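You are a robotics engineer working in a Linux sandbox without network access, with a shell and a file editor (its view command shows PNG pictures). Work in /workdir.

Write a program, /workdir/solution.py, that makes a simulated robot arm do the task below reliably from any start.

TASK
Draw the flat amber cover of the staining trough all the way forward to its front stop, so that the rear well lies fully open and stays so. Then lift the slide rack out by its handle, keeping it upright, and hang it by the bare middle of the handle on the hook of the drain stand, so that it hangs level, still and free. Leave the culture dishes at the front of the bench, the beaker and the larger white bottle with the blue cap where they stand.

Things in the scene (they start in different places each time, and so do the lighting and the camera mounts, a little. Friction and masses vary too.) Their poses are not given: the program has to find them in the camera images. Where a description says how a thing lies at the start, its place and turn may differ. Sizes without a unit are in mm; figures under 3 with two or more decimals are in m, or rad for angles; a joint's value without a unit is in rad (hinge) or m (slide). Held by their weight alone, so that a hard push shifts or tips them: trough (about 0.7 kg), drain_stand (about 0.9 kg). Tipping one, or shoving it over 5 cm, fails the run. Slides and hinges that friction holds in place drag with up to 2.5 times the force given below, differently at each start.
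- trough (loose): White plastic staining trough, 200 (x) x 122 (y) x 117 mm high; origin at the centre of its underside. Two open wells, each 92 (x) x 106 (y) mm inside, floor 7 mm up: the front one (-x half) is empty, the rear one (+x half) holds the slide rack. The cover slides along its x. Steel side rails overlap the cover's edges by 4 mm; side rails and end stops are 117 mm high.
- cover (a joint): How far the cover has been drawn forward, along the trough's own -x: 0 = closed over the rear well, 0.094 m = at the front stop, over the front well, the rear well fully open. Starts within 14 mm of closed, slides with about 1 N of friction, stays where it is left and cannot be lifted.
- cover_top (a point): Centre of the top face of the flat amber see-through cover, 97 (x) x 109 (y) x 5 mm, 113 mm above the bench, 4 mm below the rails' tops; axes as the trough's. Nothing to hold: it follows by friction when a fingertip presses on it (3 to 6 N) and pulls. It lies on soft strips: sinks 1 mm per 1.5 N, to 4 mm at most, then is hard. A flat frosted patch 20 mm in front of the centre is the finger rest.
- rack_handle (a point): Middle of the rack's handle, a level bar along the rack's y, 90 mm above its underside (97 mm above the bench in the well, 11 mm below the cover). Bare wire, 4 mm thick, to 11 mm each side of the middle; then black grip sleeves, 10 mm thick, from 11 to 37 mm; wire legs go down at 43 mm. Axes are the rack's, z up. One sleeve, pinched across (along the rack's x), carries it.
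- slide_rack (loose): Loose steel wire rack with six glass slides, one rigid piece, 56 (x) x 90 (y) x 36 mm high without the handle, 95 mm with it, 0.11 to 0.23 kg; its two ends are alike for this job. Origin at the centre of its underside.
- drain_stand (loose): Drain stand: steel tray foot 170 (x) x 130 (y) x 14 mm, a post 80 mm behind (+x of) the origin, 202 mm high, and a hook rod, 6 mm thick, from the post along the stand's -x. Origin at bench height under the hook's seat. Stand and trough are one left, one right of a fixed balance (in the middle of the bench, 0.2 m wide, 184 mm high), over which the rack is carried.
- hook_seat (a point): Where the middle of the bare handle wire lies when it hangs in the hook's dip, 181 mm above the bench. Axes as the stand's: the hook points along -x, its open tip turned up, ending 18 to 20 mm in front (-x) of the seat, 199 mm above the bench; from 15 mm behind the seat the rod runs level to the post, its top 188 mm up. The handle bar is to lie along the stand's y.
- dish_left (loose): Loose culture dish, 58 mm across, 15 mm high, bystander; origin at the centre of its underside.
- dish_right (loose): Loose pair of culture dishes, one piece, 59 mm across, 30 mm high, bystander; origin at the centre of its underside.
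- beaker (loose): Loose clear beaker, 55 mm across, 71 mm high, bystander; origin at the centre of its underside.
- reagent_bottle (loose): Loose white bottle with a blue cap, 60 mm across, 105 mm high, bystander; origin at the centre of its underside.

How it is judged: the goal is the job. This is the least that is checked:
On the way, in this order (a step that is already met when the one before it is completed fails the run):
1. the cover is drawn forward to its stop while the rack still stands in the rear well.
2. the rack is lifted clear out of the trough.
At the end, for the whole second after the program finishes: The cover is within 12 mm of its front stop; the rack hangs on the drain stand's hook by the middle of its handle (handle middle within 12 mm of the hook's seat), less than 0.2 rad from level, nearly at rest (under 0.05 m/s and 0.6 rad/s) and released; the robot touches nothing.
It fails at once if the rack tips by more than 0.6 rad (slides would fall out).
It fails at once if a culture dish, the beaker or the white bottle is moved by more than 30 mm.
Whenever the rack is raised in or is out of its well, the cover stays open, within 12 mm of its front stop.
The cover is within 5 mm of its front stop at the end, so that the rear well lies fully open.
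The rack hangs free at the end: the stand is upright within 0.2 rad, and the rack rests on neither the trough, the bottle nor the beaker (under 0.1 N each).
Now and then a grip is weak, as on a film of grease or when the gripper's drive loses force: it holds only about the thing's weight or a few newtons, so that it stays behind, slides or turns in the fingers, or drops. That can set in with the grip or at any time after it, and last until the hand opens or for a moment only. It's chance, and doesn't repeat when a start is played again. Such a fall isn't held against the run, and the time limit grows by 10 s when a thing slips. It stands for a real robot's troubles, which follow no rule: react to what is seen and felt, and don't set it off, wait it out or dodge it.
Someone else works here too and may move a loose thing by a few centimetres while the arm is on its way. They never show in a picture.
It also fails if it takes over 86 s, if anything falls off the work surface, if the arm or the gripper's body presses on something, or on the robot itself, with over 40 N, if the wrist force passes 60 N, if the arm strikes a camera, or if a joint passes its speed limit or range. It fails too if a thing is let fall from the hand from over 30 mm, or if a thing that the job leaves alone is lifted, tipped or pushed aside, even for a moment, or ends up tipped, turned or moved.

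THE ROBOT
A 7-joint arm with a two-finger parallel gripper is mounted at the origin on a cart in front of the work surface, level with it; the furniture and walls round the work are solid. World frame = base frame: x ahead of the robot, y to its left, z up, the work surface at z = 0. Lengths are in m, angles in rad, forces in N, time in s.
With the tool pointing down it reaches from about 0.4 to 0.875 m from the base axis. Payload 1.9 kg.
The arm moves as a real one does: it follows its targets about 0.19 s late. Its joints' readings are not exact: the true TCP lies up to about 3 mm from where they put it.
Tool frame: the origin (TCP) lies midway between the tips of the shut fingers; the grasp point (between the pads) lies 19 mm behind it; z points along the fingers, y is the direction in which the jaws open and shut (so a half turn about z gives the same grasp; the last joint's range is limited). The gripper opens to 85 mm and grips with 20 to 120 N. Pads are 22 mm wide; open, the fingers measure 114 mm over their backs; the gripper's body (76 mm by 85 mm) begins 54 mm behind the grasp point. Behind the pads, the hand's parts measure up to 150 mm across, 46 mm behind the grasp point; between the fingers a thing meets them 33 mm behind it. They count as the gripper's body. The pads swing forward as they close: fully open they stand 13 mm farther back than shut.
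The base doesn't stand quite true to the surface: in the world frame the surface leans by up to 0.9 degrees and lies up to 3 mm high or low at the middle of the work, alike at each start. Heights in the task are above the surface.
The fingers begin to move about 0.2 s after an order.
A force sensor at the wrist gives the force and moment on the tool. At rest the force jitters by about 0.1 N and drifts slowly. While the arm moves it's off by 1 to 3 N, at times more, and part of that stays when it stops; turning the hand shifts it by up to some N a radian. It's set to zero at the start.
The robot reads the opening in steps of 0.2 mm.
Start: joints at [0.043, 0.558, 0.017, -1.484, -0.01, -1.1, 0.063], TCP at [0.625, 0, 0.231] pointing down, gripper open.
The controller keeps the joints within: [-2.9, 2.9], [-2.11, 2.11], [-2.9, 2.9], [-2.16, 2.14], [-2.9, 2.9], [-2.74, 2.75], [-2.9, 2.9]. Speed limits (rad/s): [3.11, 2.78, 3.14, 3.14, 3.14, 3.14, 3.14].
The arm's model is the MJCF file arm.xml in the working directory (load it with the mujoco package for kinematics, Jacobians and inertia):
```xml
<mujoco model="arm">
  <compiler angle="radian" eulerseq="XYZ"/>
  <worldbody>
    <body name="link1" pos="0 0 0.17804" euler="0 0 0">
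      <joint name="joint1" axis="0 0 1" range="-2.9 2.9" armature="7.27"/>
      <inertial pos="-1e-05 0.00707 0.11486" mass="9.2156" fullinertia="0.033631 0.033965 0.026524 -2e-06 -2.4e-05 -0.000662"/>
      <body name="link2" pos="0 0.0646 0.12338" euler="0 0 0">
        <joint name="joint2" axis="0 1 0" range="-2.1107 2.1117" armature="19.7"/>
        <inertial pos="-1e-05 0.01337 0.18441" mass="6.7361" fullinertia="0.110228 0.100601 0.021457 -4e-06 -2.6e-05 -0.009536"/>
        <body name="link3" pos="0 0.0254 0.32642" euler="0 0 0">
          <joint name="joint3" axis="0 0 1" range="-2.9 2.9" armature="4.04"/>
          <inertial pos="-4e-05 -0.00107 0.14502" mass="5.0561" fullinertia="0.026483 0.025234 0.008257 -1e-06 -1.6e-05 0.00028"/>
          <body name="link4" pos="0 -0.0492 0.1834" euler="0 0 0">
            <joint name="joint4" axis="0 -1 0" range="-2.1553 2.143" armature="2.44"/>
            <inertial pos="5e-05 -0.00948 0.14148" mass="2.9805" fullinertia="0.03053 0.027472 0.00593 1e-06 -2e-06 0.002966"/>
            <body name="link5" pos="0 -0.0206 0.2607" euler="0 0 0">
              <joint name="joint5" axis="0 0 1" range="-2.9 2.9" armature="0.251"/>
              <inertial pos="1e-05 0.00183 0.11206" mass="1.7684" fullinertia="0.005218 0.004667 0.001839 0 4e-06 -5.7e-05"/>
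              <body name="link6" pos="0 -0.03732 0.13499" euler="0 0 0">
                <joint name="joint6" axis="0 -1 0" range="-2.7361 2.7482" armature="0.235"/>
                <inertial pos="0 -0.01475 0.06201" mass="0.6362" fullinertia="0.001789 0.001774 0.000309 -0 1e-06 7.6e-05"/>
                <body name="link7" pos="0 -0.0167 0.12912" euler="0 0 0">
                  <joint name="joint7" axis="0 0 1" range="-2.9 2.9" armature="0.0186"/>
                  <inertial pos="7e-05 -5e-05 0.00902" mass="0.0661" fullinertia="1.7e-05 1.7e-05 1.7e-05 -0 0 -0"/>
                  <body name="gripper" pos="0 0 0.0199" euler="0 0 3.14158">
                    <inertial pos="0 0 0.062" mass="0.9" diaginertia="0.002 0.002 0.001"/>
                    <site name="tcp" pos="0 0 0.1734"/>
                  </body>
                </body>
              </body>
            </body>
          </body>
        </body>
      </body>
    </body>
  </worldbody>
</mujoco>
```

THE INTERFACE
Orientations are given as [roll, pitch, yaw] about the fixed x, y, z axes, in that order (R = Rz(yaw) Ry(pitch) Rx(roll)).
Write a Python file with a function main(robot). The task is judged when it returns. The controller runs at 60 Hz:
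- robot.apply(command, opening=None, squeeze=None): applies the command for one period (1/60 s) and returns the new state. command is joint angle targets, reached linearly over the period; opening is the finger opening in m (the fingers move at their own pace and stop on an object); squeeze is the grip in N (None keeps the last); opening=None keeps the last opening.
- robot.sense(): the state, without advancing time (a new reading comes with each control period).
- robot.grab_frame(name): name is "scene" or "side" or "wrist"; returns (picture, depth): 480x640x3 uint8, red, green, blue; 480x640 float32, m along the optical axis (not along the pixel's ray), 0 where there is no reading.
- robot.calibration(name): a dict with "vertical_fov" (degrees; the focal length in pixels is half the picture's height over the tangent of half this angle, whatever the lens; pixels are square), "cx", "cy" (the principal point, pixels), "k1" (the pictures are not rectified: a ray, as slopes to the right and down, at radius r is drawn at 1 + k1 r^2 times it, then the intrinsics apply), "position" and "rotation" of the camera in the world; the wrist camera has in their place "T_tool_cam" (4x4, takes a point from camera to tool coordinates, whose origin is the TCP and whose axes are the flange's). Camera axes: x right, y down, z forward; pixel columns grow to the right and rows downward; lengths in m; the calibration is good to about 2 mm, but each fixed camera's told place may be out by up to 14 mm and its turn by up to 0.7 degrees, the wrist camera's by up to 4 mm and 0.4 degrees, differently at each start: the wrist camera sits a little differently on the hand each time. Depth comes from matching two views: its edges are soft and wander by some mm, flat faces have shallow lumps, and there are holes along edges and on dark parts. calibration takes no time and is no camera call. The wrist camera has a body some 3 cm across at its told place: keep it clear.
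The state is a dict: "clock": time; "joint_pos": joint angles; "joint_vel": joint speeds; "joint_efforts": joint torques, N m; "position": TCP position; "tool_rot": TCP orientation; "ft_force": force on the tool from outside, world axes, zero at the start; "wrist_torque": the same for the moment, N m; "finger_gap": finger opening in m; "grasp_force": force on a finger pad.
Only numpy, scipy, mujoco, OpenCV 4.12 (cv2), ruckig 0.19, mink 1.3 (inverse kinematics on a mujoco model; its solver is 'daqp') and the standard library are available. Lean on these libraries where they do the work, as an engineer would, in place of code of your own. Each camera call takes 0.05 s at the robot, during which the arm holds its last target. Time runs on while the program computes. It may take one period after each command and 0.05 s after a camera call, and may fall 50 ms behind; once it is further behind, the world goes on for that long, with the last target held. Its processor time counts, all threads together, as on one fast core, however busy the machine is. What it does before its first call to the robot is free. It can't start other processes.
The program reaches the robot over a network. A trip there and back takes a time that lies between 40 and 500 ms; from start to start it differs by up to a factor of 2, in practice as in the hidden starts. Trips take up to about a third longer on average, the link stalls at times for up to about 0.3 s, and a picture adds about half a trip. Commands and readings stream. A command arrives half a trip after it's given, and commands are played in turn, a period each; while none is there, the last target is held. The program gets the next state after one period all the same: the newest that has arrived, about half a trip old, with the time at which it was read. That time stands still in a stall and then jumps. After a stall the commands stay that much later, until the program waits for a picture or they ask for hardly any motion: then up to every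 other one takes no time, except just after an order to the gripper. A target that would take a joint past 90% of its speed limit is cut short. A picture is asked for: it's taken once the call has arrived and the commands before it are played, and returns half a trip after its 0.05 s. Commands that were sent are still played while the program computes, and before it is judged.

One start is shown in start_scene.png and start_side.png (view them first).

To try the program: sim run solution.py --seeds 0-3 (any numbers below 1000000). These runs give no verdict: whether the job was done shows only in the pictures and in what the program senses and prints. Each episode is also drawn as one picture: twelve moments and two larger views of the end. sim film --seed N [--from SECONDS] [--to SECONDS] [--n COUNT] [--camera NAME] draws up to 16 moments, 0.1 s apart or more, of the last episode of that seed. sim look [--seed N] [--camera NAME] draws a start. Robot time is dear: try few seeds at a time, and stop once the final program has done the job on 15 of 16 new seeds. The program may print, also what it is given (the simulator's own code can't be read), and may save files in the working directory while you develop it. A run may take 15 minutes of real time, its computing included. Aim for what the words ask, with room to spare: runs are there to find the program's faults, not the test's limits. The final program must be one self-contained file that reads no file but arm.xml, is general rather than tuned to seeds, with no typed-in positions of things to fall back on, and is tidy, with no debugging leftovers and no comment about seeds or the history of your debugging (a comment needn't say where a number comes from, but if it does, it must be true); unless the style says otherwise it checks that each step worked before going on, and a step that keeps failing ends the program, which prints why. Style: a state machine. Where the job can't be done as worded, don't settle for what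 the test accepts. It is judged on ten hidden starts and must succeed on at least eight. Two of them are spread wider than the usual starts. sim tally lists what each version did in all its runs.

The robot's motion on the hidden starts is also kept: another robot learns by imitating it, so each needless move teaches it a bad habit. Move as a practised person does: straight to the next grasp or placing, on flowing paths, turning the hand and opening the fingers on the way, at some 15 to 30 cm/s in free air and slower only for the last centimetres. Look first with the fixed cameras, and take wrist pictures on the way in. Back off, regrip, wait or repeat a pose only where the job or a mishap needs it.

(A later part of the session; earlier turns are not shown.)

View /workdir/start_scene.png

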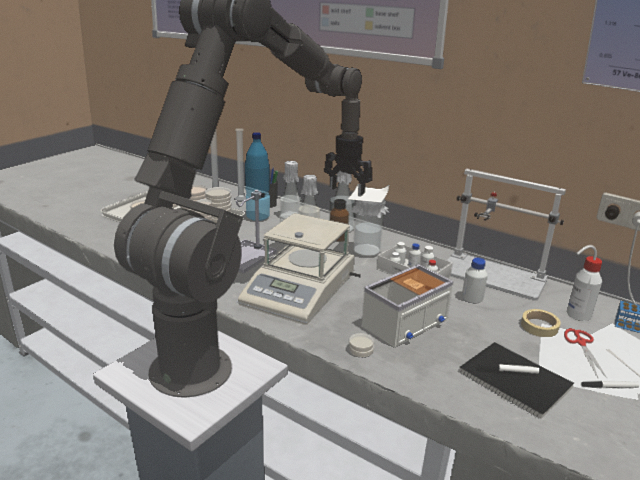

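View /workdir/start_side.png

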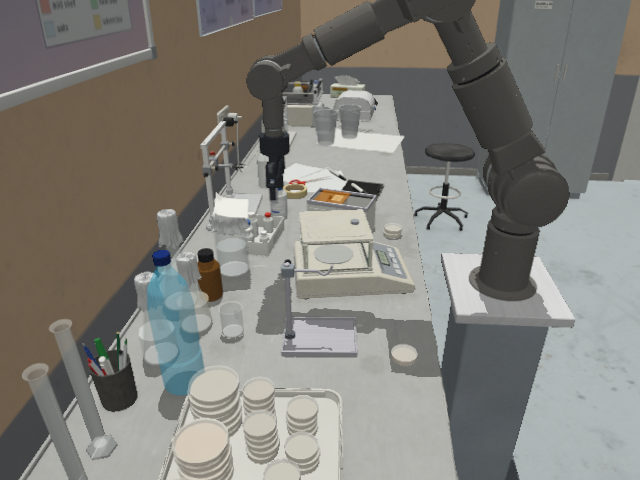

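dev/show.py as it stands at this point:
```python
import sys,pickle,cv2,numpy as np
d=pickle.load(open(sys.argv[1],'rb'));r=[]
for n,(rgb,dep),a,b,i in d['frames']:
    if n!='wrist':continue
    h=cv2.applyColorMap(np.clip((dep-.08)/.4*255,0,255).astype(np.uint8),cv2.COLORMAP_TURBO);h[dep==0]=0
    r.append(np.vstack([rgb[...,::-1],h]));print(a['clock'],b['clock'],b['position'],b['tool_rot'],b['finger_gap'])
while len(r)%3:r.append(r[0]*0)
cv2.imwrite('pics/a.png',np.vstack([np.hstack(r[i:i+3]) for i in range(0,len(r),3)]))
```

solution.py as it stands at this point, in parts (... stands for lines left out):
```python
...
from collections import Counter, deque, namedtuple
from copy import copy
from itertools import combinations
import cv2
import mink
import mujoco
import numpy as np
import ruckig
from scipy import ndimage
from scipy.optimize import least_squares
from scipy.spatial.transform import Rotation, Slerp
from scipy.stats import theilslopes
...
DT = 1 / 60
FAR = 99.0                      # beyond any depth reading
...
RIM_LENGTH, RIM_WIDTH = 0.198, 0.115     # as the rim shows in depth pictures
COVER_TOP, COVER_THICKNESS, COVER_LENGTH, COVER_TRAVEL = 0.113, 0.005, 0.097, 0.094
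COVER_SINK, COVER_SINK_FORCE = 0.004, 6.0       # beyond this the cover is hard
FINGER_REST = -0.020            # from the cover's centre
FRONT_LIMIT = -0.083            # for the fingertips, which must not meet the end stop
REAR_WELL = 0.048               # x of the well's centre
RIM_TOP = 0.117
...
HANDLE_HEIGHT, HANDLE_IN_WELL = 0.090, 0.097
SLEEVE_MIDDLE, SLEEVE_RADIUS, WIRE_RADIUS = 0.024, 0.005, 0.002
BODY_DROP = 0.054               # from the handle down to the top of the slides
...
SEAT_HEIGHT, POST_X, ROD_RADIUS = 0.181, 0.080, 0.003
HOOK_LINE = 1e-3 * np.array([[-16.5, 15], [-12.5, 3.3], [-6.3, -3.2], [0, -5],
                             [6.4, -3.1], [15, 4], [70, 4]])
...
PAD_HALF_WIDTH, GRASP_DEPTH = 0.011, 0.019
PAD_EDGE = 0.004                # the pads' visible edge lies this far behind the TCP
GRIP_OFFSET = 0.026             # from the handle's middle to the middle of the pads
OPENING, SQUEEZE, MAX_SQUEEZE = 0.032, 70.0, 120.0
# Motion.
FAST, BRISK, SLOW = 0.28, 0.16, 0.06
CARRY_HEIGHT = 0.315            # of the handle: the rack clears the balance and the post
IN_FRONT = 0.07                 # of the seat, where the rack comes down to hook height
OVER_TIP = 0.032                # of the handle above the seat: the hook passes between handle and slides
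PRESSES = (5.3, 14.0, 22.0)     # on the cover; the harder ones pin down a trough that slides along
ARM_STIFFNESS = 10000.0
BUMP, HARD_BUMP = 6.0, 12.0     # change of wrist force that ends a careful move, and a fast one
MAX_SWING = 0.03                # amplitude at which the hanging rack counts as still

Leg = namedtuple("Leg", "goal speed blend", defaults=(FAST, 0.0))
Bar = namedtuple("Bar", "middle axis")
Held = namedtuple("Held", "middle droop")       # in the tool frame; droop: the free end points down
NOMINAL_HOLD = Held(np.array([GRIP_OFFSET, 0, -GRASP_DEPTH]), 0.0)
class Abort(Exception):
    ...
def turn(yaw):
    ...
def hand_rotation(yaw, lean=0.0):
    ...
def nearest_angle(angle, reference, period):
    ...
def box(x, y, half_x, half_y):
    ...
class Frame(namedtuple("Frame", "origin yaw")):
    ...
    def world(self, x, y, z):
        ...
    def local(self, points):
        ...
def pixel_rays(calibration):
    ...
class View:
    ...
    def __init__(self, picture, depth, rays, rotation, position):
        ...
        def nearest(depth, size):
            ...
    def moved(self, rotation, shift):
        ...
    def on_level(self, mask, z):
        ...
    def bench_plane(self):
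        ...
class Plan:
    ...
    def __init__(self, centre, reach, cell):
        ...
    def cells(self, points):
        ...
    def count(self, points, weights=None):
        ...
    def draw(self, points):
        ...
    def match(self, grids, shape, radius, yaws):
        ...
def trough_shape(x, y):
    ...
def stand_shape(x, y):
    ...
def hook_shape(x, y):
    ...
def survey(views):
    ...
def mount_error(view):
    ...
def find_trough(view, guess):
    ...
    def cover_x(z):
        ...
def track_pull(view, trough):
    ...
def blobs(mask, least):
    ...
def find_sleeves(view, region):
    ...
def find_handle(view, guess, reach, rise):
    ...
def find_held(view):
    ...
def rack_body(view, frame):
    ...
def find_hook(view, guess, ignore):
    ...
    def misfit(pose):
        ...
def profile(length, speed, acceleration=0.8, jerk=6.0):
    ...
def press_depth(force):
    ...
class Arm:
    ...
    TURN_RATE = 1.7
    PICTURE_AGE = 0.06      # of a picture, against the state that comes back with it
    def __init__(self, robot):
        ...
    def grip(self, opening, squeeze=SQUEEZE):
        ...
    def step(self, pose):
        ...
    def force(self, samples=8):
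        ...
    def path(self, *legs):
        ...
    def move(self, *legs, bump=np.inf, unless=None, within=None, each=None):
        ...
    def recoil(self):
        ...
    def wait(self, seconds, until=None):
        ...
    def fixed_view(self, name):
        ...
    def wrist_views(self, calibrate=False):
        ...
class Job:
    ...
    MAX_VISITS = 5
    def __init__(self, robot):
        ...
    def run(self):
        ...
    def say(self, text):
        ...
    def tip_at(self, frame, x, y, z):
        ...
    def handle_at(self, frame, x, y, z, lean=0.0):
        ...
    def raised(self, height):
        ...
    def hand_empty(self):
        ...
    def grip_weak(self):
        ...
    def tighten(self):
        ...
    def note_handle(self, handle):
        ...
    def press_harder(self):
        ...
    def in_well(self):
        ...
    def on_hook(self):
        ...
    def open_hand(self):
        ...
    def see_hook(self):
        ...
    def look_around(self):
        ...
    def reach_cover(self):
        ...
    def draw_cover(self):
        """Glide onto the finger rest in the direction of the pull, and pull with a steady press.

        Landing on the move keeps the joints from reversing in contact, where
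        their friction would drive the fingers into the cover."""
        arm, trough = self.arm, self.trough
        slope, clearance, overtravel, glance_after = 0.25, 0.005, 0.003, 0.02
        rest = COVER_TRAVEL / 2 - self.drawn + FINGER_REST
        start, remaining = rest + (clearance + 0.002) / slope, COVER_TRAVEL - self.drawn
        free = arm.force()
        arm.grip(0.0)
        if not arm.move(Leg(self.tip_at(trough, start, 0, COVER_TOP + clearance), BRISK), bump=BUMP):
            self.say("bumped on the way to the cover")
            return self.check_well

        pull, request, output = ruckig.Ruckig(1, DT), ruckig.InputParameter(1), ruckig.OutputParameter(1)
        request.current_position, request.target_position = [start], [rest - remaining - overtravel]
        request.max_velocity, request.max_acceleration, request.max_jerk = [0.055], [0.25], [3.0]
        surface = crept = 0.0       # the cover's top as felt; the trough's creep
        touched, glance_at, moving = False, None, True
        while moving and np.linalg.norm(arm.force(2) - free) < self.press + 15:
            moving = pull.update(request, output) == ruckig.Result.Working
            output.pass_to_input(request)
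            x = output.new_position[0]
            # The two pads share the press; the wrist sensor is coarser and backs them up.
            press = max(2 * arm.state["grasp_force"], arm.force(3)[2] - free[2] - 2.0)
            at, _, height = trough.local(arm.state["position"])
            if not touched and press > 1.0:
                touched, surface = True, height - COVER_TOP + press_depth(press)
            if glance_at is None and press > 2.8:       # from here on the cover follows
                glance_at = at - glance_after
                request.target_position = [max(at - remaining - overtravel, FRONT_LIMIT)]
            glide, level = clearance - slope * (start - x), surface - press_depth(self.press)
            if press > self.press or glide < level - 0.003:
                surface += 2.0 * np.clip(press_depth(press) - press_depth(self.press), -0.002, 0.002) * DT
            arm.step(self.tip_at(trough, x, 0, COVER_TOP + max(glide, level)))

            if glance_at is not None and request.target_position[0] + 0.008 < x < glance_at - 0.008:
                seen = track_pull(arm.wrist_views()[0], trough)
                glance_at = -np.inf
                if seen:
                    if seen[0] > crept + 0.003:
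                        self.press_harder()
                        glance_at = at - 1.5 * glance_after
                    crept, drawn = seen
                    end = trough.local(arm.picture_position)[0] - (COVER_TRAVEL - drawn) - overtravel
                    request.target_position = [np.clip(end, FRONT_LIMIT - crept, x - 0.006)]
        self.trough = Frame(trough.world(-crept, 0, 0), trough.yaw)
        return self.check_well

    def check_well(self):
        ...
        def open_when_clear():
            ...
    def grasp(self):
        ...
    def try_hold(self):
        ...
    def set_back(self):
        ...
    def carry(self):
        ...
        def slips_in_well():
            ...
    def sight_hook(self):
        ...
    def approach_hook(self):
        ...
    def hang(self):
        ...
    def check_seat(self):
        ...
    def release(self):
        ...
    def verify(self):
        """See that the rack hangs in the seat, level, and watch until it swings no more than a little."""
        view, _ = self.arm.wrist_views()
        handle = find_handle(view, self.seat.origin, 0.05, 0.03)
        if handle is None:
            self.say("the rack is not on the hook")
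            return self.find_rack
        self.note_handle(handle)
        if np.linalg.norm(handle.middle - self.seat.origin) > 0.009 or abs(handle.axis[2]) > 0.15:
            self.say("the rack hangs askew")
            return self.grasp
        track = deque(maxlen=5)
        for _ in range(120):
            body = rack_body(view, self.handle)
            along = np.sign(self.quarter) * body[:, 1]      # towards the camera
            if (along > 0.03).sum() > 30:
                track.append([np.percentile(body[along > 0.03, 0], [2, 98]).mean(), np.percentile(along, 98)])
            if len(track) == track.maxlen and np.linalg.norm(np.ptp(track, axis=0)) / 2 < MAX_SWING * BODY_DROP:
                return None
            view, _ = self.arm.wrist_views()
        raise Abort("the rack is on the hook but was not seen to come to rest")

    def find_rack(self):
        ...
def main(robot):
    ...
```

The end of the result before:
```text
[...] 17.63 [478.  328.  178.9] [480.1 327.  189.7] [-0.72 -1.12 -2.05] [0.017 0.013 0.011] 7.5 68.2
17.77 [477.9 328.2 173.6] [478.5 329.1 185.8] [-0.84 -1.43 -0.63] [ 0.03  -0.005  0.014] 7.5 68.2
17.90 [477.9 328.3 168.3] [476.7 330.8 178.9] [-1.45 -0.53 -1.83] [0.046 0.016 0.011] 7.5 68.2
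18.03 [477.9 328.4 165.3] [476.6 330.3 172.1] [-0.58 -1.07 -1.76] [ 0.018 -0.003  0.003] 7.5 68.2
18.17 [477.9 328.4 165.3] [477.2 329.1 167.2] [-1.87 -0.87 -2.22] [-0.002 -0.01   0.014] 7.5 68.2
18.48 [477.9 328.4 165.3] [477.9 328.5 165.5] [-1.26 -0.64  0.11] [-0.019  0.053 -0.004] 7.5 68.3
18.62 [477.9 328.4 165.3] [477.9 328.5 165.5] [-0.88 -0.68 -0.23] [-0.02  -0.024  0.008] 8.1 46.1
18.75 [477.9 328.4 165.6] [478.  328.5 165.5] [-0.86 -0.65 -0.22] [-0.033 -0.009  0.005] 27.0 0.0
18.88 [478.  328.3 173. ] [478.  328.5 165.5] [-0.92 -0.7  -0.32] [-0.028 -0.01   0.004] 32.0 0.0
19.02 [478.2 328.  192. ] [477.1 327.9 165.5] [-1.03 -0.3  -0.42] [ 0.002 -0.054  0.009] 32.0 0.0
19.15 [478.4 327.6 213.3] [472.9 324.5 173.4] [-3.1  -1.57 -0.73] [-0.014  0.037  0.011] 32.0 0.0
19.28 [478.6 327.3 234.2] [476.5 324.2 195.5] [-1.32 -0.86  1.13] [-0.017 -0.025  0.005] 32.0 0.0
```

```bash
cd /workdir; sed -i 's/    n=0;m=0/    n=1;m=0/' dev/inj.py; cat solution.py dev/inj.py > dev/y.py; sim run dev/y.py --seeds 4; sed -n '557,642p;896,945p' solution.py
```

```text
seed 4: ran (25.62 s, 0.44 s of it while the program computed)
  peaks (forces smoothed over 0.04 s; joint_speed as a share of its limit): {'wrist_N': 6.19, 'joint_speed': 0.31}
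  printed:
      0.0 s  look_around
      0.0 s  reach_cover
      2.0 s  draw_cover
      5.1 s  check_well
      6.6 s  grasp
      8.0 s  try_hold
      8.6 s  carry
     12.2 s  sight_hook
     12.3 s  approach_hook
     13.5 s  hang
     15.3 s  check_seat
     15.4 s  release
     16.7 s  verify
     17.2 s  grasp
     19.0 s  try_hold
     19.6 s  approach_hook
     20.6 s  hang
     22.4 s  check_seat
     22.5 s  release
     23.7 s  verify
     24.3 s  done: the cover is open and the rack hangs on the hook
seed 4 drawn, picture: /workdir/pics/film_34_4.png
1 run
        tool = View(*self.robot.grab_frame("wrist"), self.wrist_rays, self.mount[:3, :3], self.mount[:3, 3].copy())
        self.state = after = self.robot.sense()
        if calibrate:
            error = mount_error(tool)
            self.mount[:3, 3] -= error
            tool = tool.moved(np.eye(3), -error)
        share = 1 - self.PICTURE_AGE / max(after["clock"] - before["clock"], self.PICTURE_AGE)
        rotation = Slerp([0, 1], Rotation.from_euler("xyz", [before["tool_rot"], after["tool_rot"]]))(share)
        self.picture_position = before["position"] + share * (after["position"] - before["position"])
        return tool.moved(rotation.as_matrix(), self.picture_position), tool


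# ----------------------------------------------------------------- the job

class Job:
    """Each state is a method that returns the next state, or None at the end."""

    MAX_VISITS = 5

    def __init__(self, robot):
        self.arm = Arm(robot)
        self.trough = self.seat = None      # frames
        self.drawn = 0.0                    # how far the cover is open
        self.press = PRESSES[0]
        self.quarter = 0.0                  # the hand's yaw less that of the thing it works on
        self.handle = None                  # frame of the handle where the rack was last seen free
        self.held = NOMINAL_HOLD

    def run(self):
        state, visits = self.look_around, Counter()
        try:
            while state:
                visits[state] += 1
                if visits[state] > self.MAX_VISITS:
                    raise Abort(f"the step '{state.__name__}' keeps failing")
                self.say(state.__name__)
                state = state()
            self.say("done: the cover is open and the rack hangs on the hook")
        except Abort as reason:
            self.say(f"giving up: {reason}")

    # Helpers

    def say(self, text):
        print(f"{self.arm.state['clock']:5.1f} s  {text}")

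    def tip_at(self, frame, x, y, z):
        """Hand pose with the TCP at a point of the frame and the jaws along the frame's x."""
        return np.r_[frame.world(x, y, z), frame.yaw + self.quarter, 0.0]

    def handle_at(self, frame, x, y, z, lean=0.0):
        """Hand pose that puts the middle of the held handle at a point of the frame."""
        yaw = frame.yaw + self.quarter
        return np.r_[frame.world(x, y, z) - hand_rotation(yaw, lean) @ self.held.middle, yaw, lean]

    def raised(self, height):
        return self.arm.pose + [0, 0, height, 0, 0]

    def hand_empty(self):
        return self.arm.state["finger_gap"] < 0.004

    def grip_weak(self):
        return self.arm.state["grasp_force"] < 0.8 * SQUEEZE

    def tighten(self):
        if self.grip_weak():
            self.arm.grip(None, MAX_SQUEEZE)

    def note_handle(self, handle):
        """Keep the handle as a frame, the way round that suits the hand's present yaw."""
        yaw = np.arctan2(handle.axis[1], handle.axis[0]) - np.pi / 2
        self.handle = Frame(handle.middle, nearest_angle(yaw, self.arm.pose[3] - self.quarter, np.pi))

    def press_harder(self):
        self.press = min([p for p in PRESSES if p > self.press], default=self.press)
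        self.say(f"the trough slides along with its cover: pressing with {self.press:.0f} N")

    def in_well(self):
        x, y, z = self.trough.local(self.handle.origin)
        return box(x - REAR_WELL, y, 0.046, 0.03) and z < RIM_TOP

    def on_hook(self):
        x, y, z = self.seat.local(self.handle.origin)
        return box(x - 0.02, y, 0.05, 0.045) and abs(z) < 0.03

    def open_hand(self):
        track = deque(maxlen=5)
        for _ in range(120):
            body = rack_body(view, self.handle)
            along = np.sign(self.quarter) * body[:, 1]      # towards the camera
            if (along > 0.03).sum() > 30:
                track.append([np.percentile(body[along > 0.03, 0], [2, 98]).mean(), np.percentile(along, 98)])
            if len(track) == track.maxlen and np.linalg.norm(np.ptp(track, axis=0)) / 2 < MAX_SWING * BODY_DROP:
                return None
            view, _ = self.arm.wrist_views()
        raise Abort("the rack is on the hook but was not seen to come to rest")

    def find_rack(self):
        """Look down from high up for a rack that is not where it should be."""
        arm = self.arm
        self.open_hand()
        arm.move(Leg(self.raised(max(CARRY_HEIGHT + 0.03 - arm.pose[2], 0)) * [1, 1, 1, 1, 0]), within=0.004)
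        view, tool = arm.wrist_views()
        view.solid &= tool.points[:, 2] > 0.02
        handle = find_handle(view, np.r_[arm.pose[:2], 0.15], 0.25, 0.14)
        if handle is None:
            # A rack dropped on the way lies behind the hand.
            back = self.trough.origin[:2] - arm.pose[:2]
            arm.move(Leg(arm.pose + np.r_[back * min(1, 0.1 / np.linalg.norm(back)), 0, 0, 0]))
            return self.find_rack
        self.note_handle(handle)
        if self.in_well():
            return self.check_well
        if abs(handle.axis[2]) > 0.35 or len(rack_body(view, self.handle)) < 100 or handle.middle[2] < 0.07:
            raise Abort("the rack has fallen over")
        x, y, z = self.seat.local(handle.middle)
        if z < -0.03 and box(x - 0.035, y, 0.1, 0.07):
            raise Abort("the rack lies under the hook, out of the hand's reach")
        above = self.handle_at(self.handle, 0, 0, 0.08)
        arm.move(Leg(np.r_[above[:2], max(arm.pose[2], above[2]), above[3:]], FAST, 0.02), Leg(above, 0.2),
                 bump=HARD_BUMP, within=0.004)
        self.note_handle(find_handle(arm.wrist_views()[0], handle.middle, 0.02, 0.025) or handle)
        return self.grasp


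def main(robot):
    Job(robot).run()
```

```bash
cd /workdir; python - <<'E'
s=open('solution.py').read()
def R(a,b):
    global s
    assert s.count(a)==1,a
    s=s.replace(a,b)
for n,t in dict(look_around="Find trough and stand roughly with the fixed cameras.",
 reach_cover="Go to above the cover, shutting and turning the hand, and see the trough from close by.",
 grasp="Pinch one sleeve across, with the bare middle on the wrist camera's side.",
 sight_hook="See where the hook is before coming down in front of it.",
 release="Let go and rise clear of the handle.",
 tighten="Squeeze harder when the grip is felt to weaken.").items():
    R(f"    def {n}(self):\n",f'    def {n}(self):\n        """{t}"""\n')
R("their friction would drive the fingers into the cover.\"\"\"","their friction would drive the fingers into the cover.  A glance on the way\n        tells how far there is to go, and whether the trough slides along.\"\"\"")
R('''        self.note_handle(handle)
        return self.grasp

    def grasp''','''        self.say(f"the cover is drawn {1e3 * self.drawn:.0f} mm, the rear well is open")
        self.note_handle(handle)
        return self.grasp

    def grasp''')
R('''        if np.linalg.norm(handle.middle - self.seat.origin) > 0.009 or abs(handle.axis[2]) > 0.15:
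''','''        off_seat, tilt = np.linalg.norm(handle.middle - self.seat.origin), abs(handle.axis[2])
        self.say(f"the handle is {1e3 * off_seat:.1f} mm from the seat and {tilt:.2f} rad from level")
        if off_seat > 0.009 or tilt > 0.15:
''')
R("ARM_STIFFNESS = 10000.0","ARM_STIFFNESS = 10000.0         # N/m at the fingertips, roughly")
open('solution.py','w').write(s)
E
python -m pyflakes solution.py 2>/dev/null; cat > dev/f.sh <<'E'
grep -vE 'printed:|drawn, pic|s  (look_around|reach_cover|draw_cover|check_well|grasp|try_hold|carry|sight_hook|approach_hook|hang|check_seat|release|verify)$' | sed 's/(forces smoothed.*limit)//'
E
sim run solution.py --seeds 100-107 | tee dev/v1.txt | sh dev/f.sh
```

```text
seed 100: ran (19.17 s, 0.57 s of it while the program computed)
  peaks : {'wrist_N': 5.87, 'joint_speed': 0.26}
      7.1 s  the cover is drawn 95 mm, the rear well is open
     17.4 s  the handle is 0.6 mm from the seat and 0.03 rad from level
     17.9 s  done: the cover is open and the rack hangs on the hook
seed 101: ran (18.8 s, 0.49 s of it while the program computed)
  peaks : {'wrist_N': 6.07, 'joint_speed': 0.33}
      7.1 s  the cover is drawn 95 mm, the rear well is open
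     17.0 s  the handle is 1.8 mm from the seat and 0.01 rad from level
     17.5 s  done: the cover is open and the rack hangs on the hook
seed 102: ran (19.1 s, 0.48 s of it while the program computed)
  peaks : {'wrist_N': 6.7, 'joint_speed': 0.64}; upsets: ['drain_stand was moved 26 mm at 13.8 s']
      7.1 s  the cover is drawn 95 mm, the rear well is open
     17.3 s  the handle is 0.4 mm from the seat and 0.01 rad from level
     17.8 s  done: the cover is open and the rack hangs on the hook
seed 103: ran (20.17 s, 0.48 s of it while the program computed)
  peaks : {'wrist_N': 6.15, 'joint_speed': 0.24}; upsets: ['drain_stand was moved 18 mm at 14.3 s']
      7.5 s  the cover is drawn 95 mm, the rear well is open
     18.1 s  the handle is 0.9 mm from the seat and 0.01 rad from level
     18.8 s  done: the cover is open and the rack hangs on the hook
seed 104: ran (18.5 s, 0.14 s of it while the program computed)
  peaks : {'wrist_N': 6.43, 'joint_speed': 0.23}
      6.7 s  the cover is drawn 95 mm, the rear well is open
     16.7 s  the handle is 1.3 mm from the seat and 0.01 rad from level
     17.2 s  done: the cover is open and the rack hangs on the hook
seed 105: ran (21.09 s, 0.38 s of it while the program computed)
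  peaks : {'wrist_N': 6.88, 'joint_speed': 0.63}; upsets: ['drain_stand was moved 29 mm at 14.6 s']
      6.6 s  the cover is drawn 95 mm, the rear well is open
     15.7 s  the handle is not in the hook's dip
     19.3 s  the handle is 0.6 mm from the seat and 0.00 rad from level
     19.8 s  done: the cover is open and the rack hangs on the hook
seed 106: ran (19.39 s, 0.27 s of it while the program computed)
  peaks : {'wrist_N': 6.25, 'joint_speed': 0.66}
      7.3 s  the cover is drawn 96 mm, the rear well is open
     17.6 s  the handle is 0.8 mm from the seat and 0.01 rad from level
     18.1 s  done: the cover is open and the rack hangs on the hook
seed 107: ran (19.51 s, 0.38 s of it while the program computed)
  peaks : {'wrist_N': 6.07, 'joint_speed': 0.58}
      7.0 s  the cover is drawn 95 mm, the rear well is open
     17.7 s  the handle is 0.4 mm from the seat and 0.00 rad from level
     18.2 s  done: the cover is open and the rack hangs on the hook
8 run
```

```bash
cd /workdir; sim run solution.py --seeds 108-115 | tee dev/v2.txt | sh dev/f.sh; python - <<'E'
import re,cv2,numpy as np
fs=re.findall(r'picture: (\S+)',open('dev/v1.txt').read()+open('dev/v2.txt').read())
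I=[cv2.resize(cv2.imread(f)[675:],None,fx=.55,fy=.55,interpolation=3) for f in fs]
while len(I)%3:I.append(I[0]*0)
cv2.imwrite('pics/a.png',np.vstack([np.hstack(I[i:i+3]) for i in range(0,len(I),3)]))
E
```

View /workdir/pics/a.png

```text
seed 108: ran (19.44 s, 0.45 s of it while the program computed)
  peaks : {'wrist_N': 6.58, 'joint_speed': 0.56}; upsets: ['drain_stand was moved 27 mm at 14.2 s']
      7.3 s  the cover is drawn 95 mm, the rear well is open
     17.7 s  the handle is 1.1 mm from the seat and 0.02 rad from level
     18.1 s  done: the cover is open and the rack hangs on the hook
seed 109: ran (23.42 s, 0.43 s of it while the program computed)
  peaks : {'wrist_N': 6.33, 'joint_speed': 0.49}
      7.4 s  the cover is drawn 96 mm, the rear well is open
      9.6 s  the rack slips
      9.6 s  set_back
     10.9 s  the cover is drawn 96 mm, the rear well is open
     21.6 s  the handle is 1.5 mm from the seat and 0.00 rad from level
     22.1 s  done: the cover is open and the rack hangs on the hook
seed 110: ran (18.77 s, 0.44 s of it while the program computed)
  peaks : {'wrist_N': 5.9, 'joint_speed': 0.28}
      6.9 s  the cover is drawn 95 mm, the rear well is open
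     17.0 s  the handle is 0.1 mm from the seat and 0.01 rad from level
     17.4 s  done: the cover is open and the rack hangs on the hook
seed 111: ran (18.76 s, 0.29 s of it while the program computed)
  peaks : {'wrist_N': 6.46, 'joint_speed': 0.61}
      6.7 s  the cover is drawn 95 mm, the rear well is open
     17.0 s  the handle is 0.7 mm from the seat and 0.00 rad from level
     17.4 s  done: the cover is open and the rack hangs on the hook
seed 112: ran (18.72 s, 0.4 s of it while the program computed)
  peaks : {'wrist_N': 6.73, 'joint_speed': 0.3}
      6.7 s  the cover is drawn 95 mm, the rear well is open
     17.0 s  the handle is 0.9 mm from the seat and 0.01 rad from level
     17.4 s  done: the cover is open and the rack hangs on the hook
seed 113: ran (18.61 s, 0.37 s of it while the program computed)
  peaks : {'wrist_N': 5.94, 'joint_speed': 0.31}
      6.7 s  the cover is drawn 96 mm, the rear well is open
     16.8 s  the handle is 2.2 mm from the seat and 0.01 rad from level
     17.3 s  done: the cover is open and the rack hangs on the hook
seed 114: ran (18.79 s, 0.38 s of it while the program computed)
  peaks : {'wrist_N': 6.03, 'joint_speed': 0.27}
      6.9 s  the cover is drawn 95 mm, the rear well is open
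     17.0 s  the handle is 0.6 mm from the seat and 0.00 rad from level
     17.5 s  done: the cover is open and the rack hangs on the hook
seed 115: ran (19.43 s, 0.34 s of it while the program computed)
  peaks : {'wrist_N': 6.14, 'joint_speed': 0.22}
      7.2 s  the cover is drawn 95 mm, the rear well is open
     17.6 s  the handle is 0.6 mm from the seat and 0.01 rad from level
     18.1 s  done: the cover is open and the rack hangs on the hook
8 run
```

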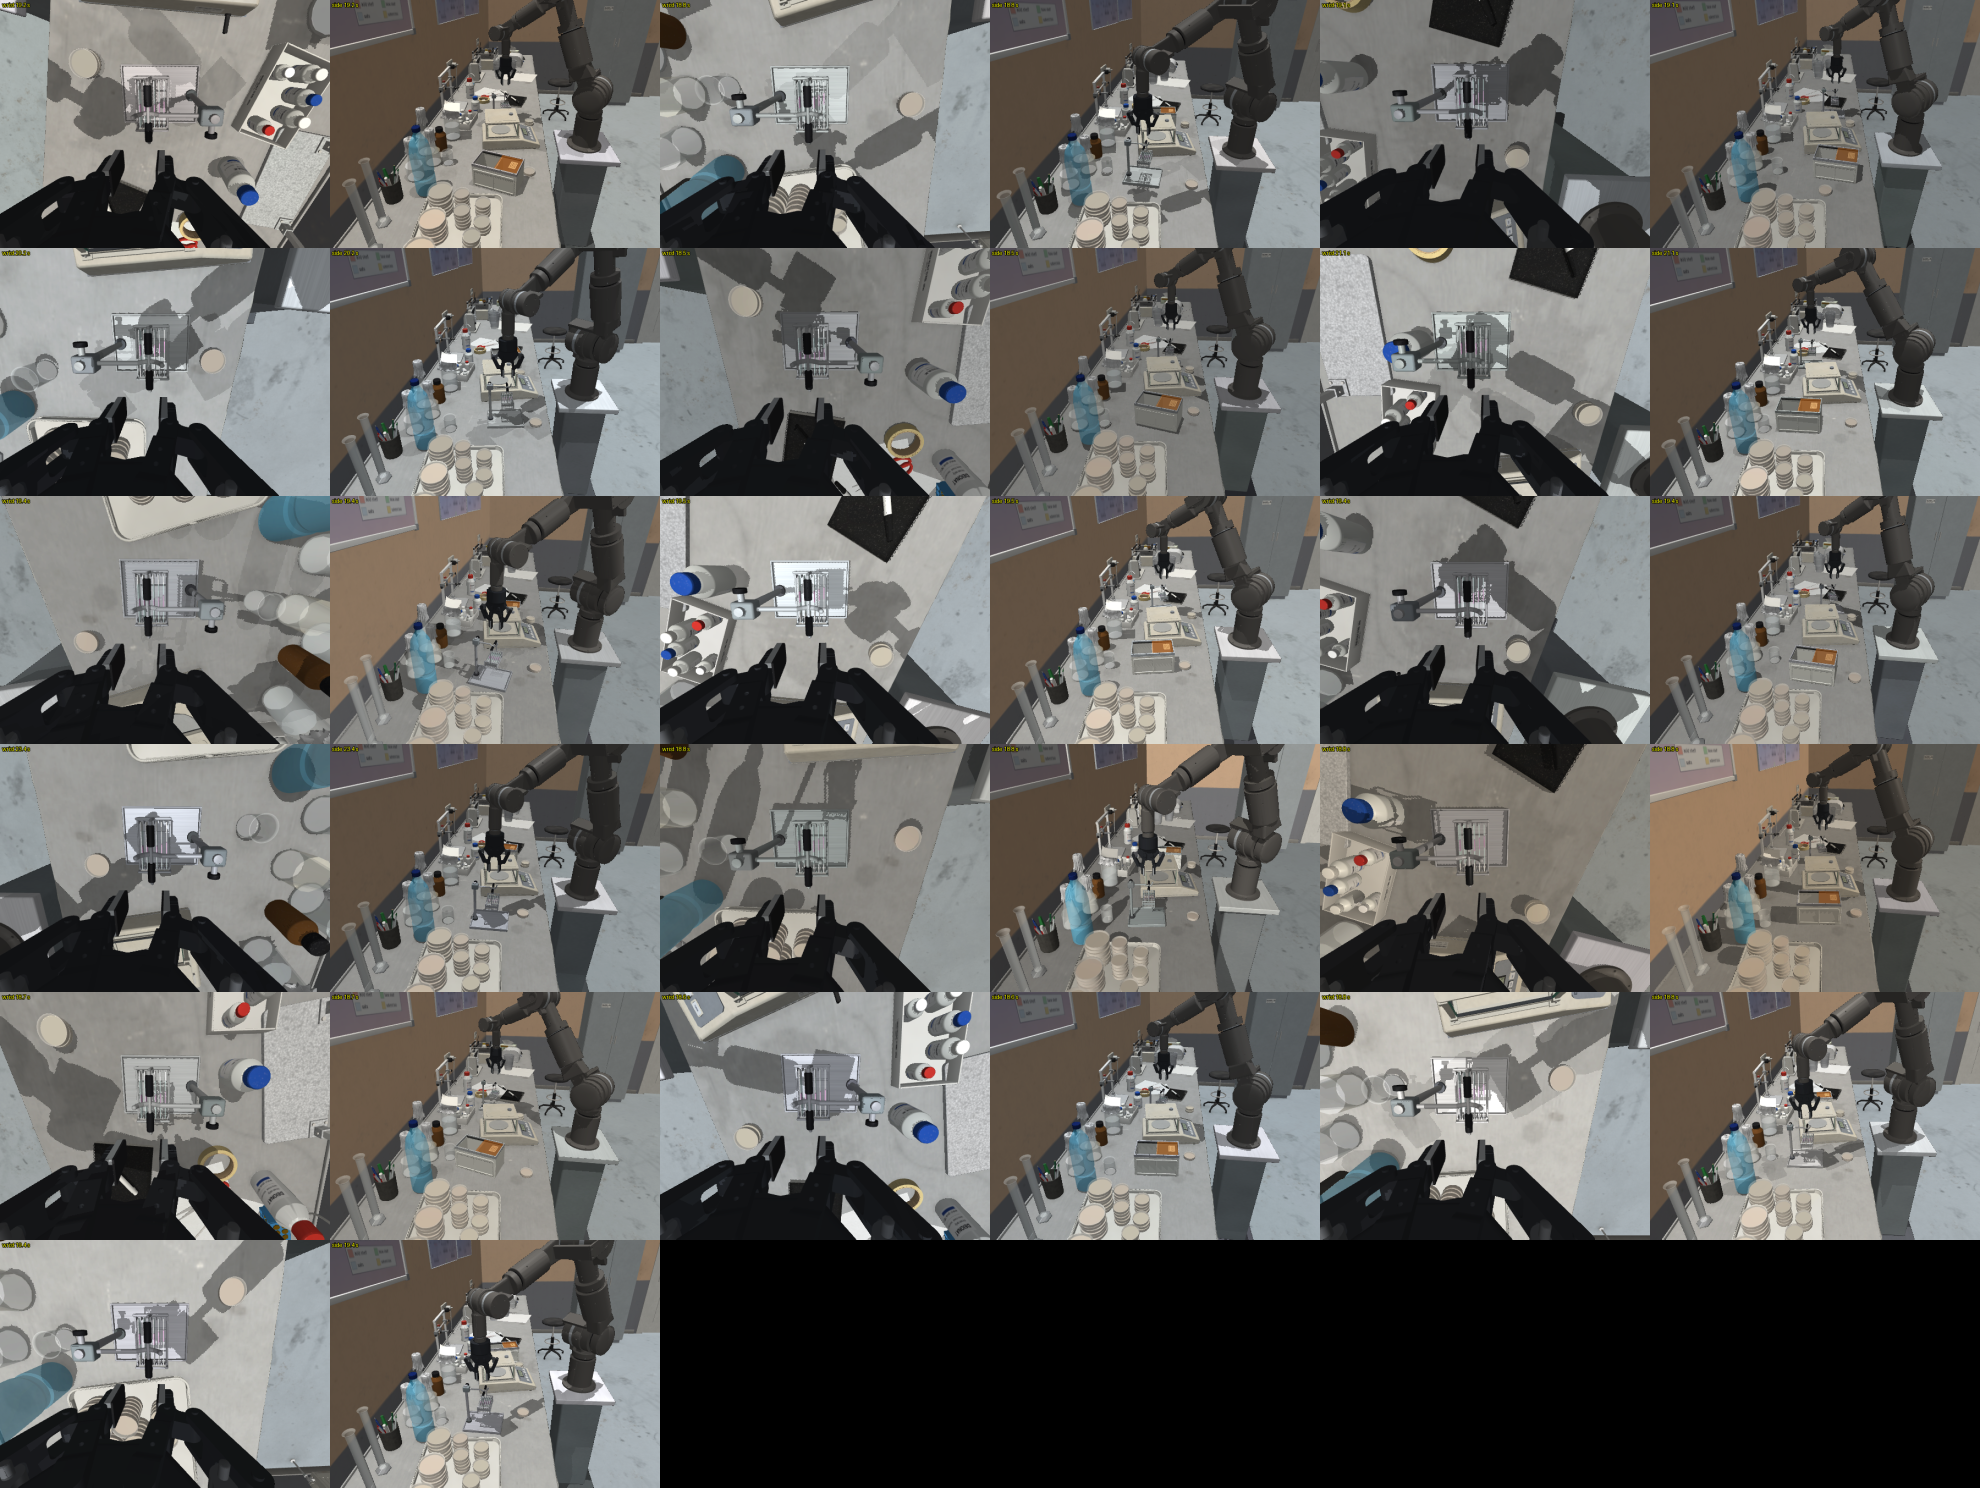

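```bash
cd /workdir; sim tally | tail -25; grep -n "print(\|open(\|seed" solution.py; for n in $(grep -oE '\b[A-Z_]{4,}\b' solution.py | sort -u); do [ $(grep -ow $n solution.py | wc -l) -lt 2 ] && echo single $n; done | grep -v 'MORPH\|COLOR\|TM_'; rm -rf data __pycache__
```

```text
version 1, dev/cap.py: 6 runs, on seeds 0-5; peak wrist force 0 N, highest fall 0 mm, largest shift of a thing to be left alone 0 mm
version 2, dev/x.py: 2 runs, on seeds 1-2; peak wrist force 32 N, highest fall 0 mm, largest shift of a thing to be left alone 0 mm
version 3, dev/x.py: 3 runs, on seeds 0-2; peak wrist force 20 N, highest fall 0 mm, largest shift of a thing to be left alone 0 mm
version 4, dev/x.py: 4 runs, on seeds 0-3; peak wrist force 36 N, highest fall 2 mm, largest shift of a thing to be left alone 0 mm
version 5, dev/x.py: 4 runs, on seeds 2-5; peak wrist force 27 N, highest fall 0 mm, largest shift of a thing to be left alone 0 mm
version 6, dev/x.py: 4 runs, on seeds 5-8; peak wrist force 61 N, highest fall 0 mm, largest shift of a thing to be left alone 0 mm
version 7, dev/x.py: 6 runs, on seeds 7-12; peak wrist force 21 N, highest fall 0 mm, largest shift of a thing to be left alone 0 mm
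version 8, dev/y.py: 2 runs, on seeds 4-5; peak wrist force 29 N, highest fall 1 mm, largest shift of a thing to be left alone 10 mm
version 9, dev/x.py: 2 runs, on seeds 8-9; peak wrist force 21 N, highest fall 0 mm, largest shift of a thing to be left alone 0 mm
version 10, dev/y.py: 1 runs, on seeds 4; peak wrist force 6 N, highest fall 0 mm, largest shift of a thing to be left alone 0 mm
version 11, solution.py as it stands: 16 runs, on seeds 100-115; peak wrist force 7 N, highest fall 0 mm, largest shift of a thing to be left alone 0 mm
601:        print(f"{self.arm.state['clock']:5.1f} s  {text}")
```

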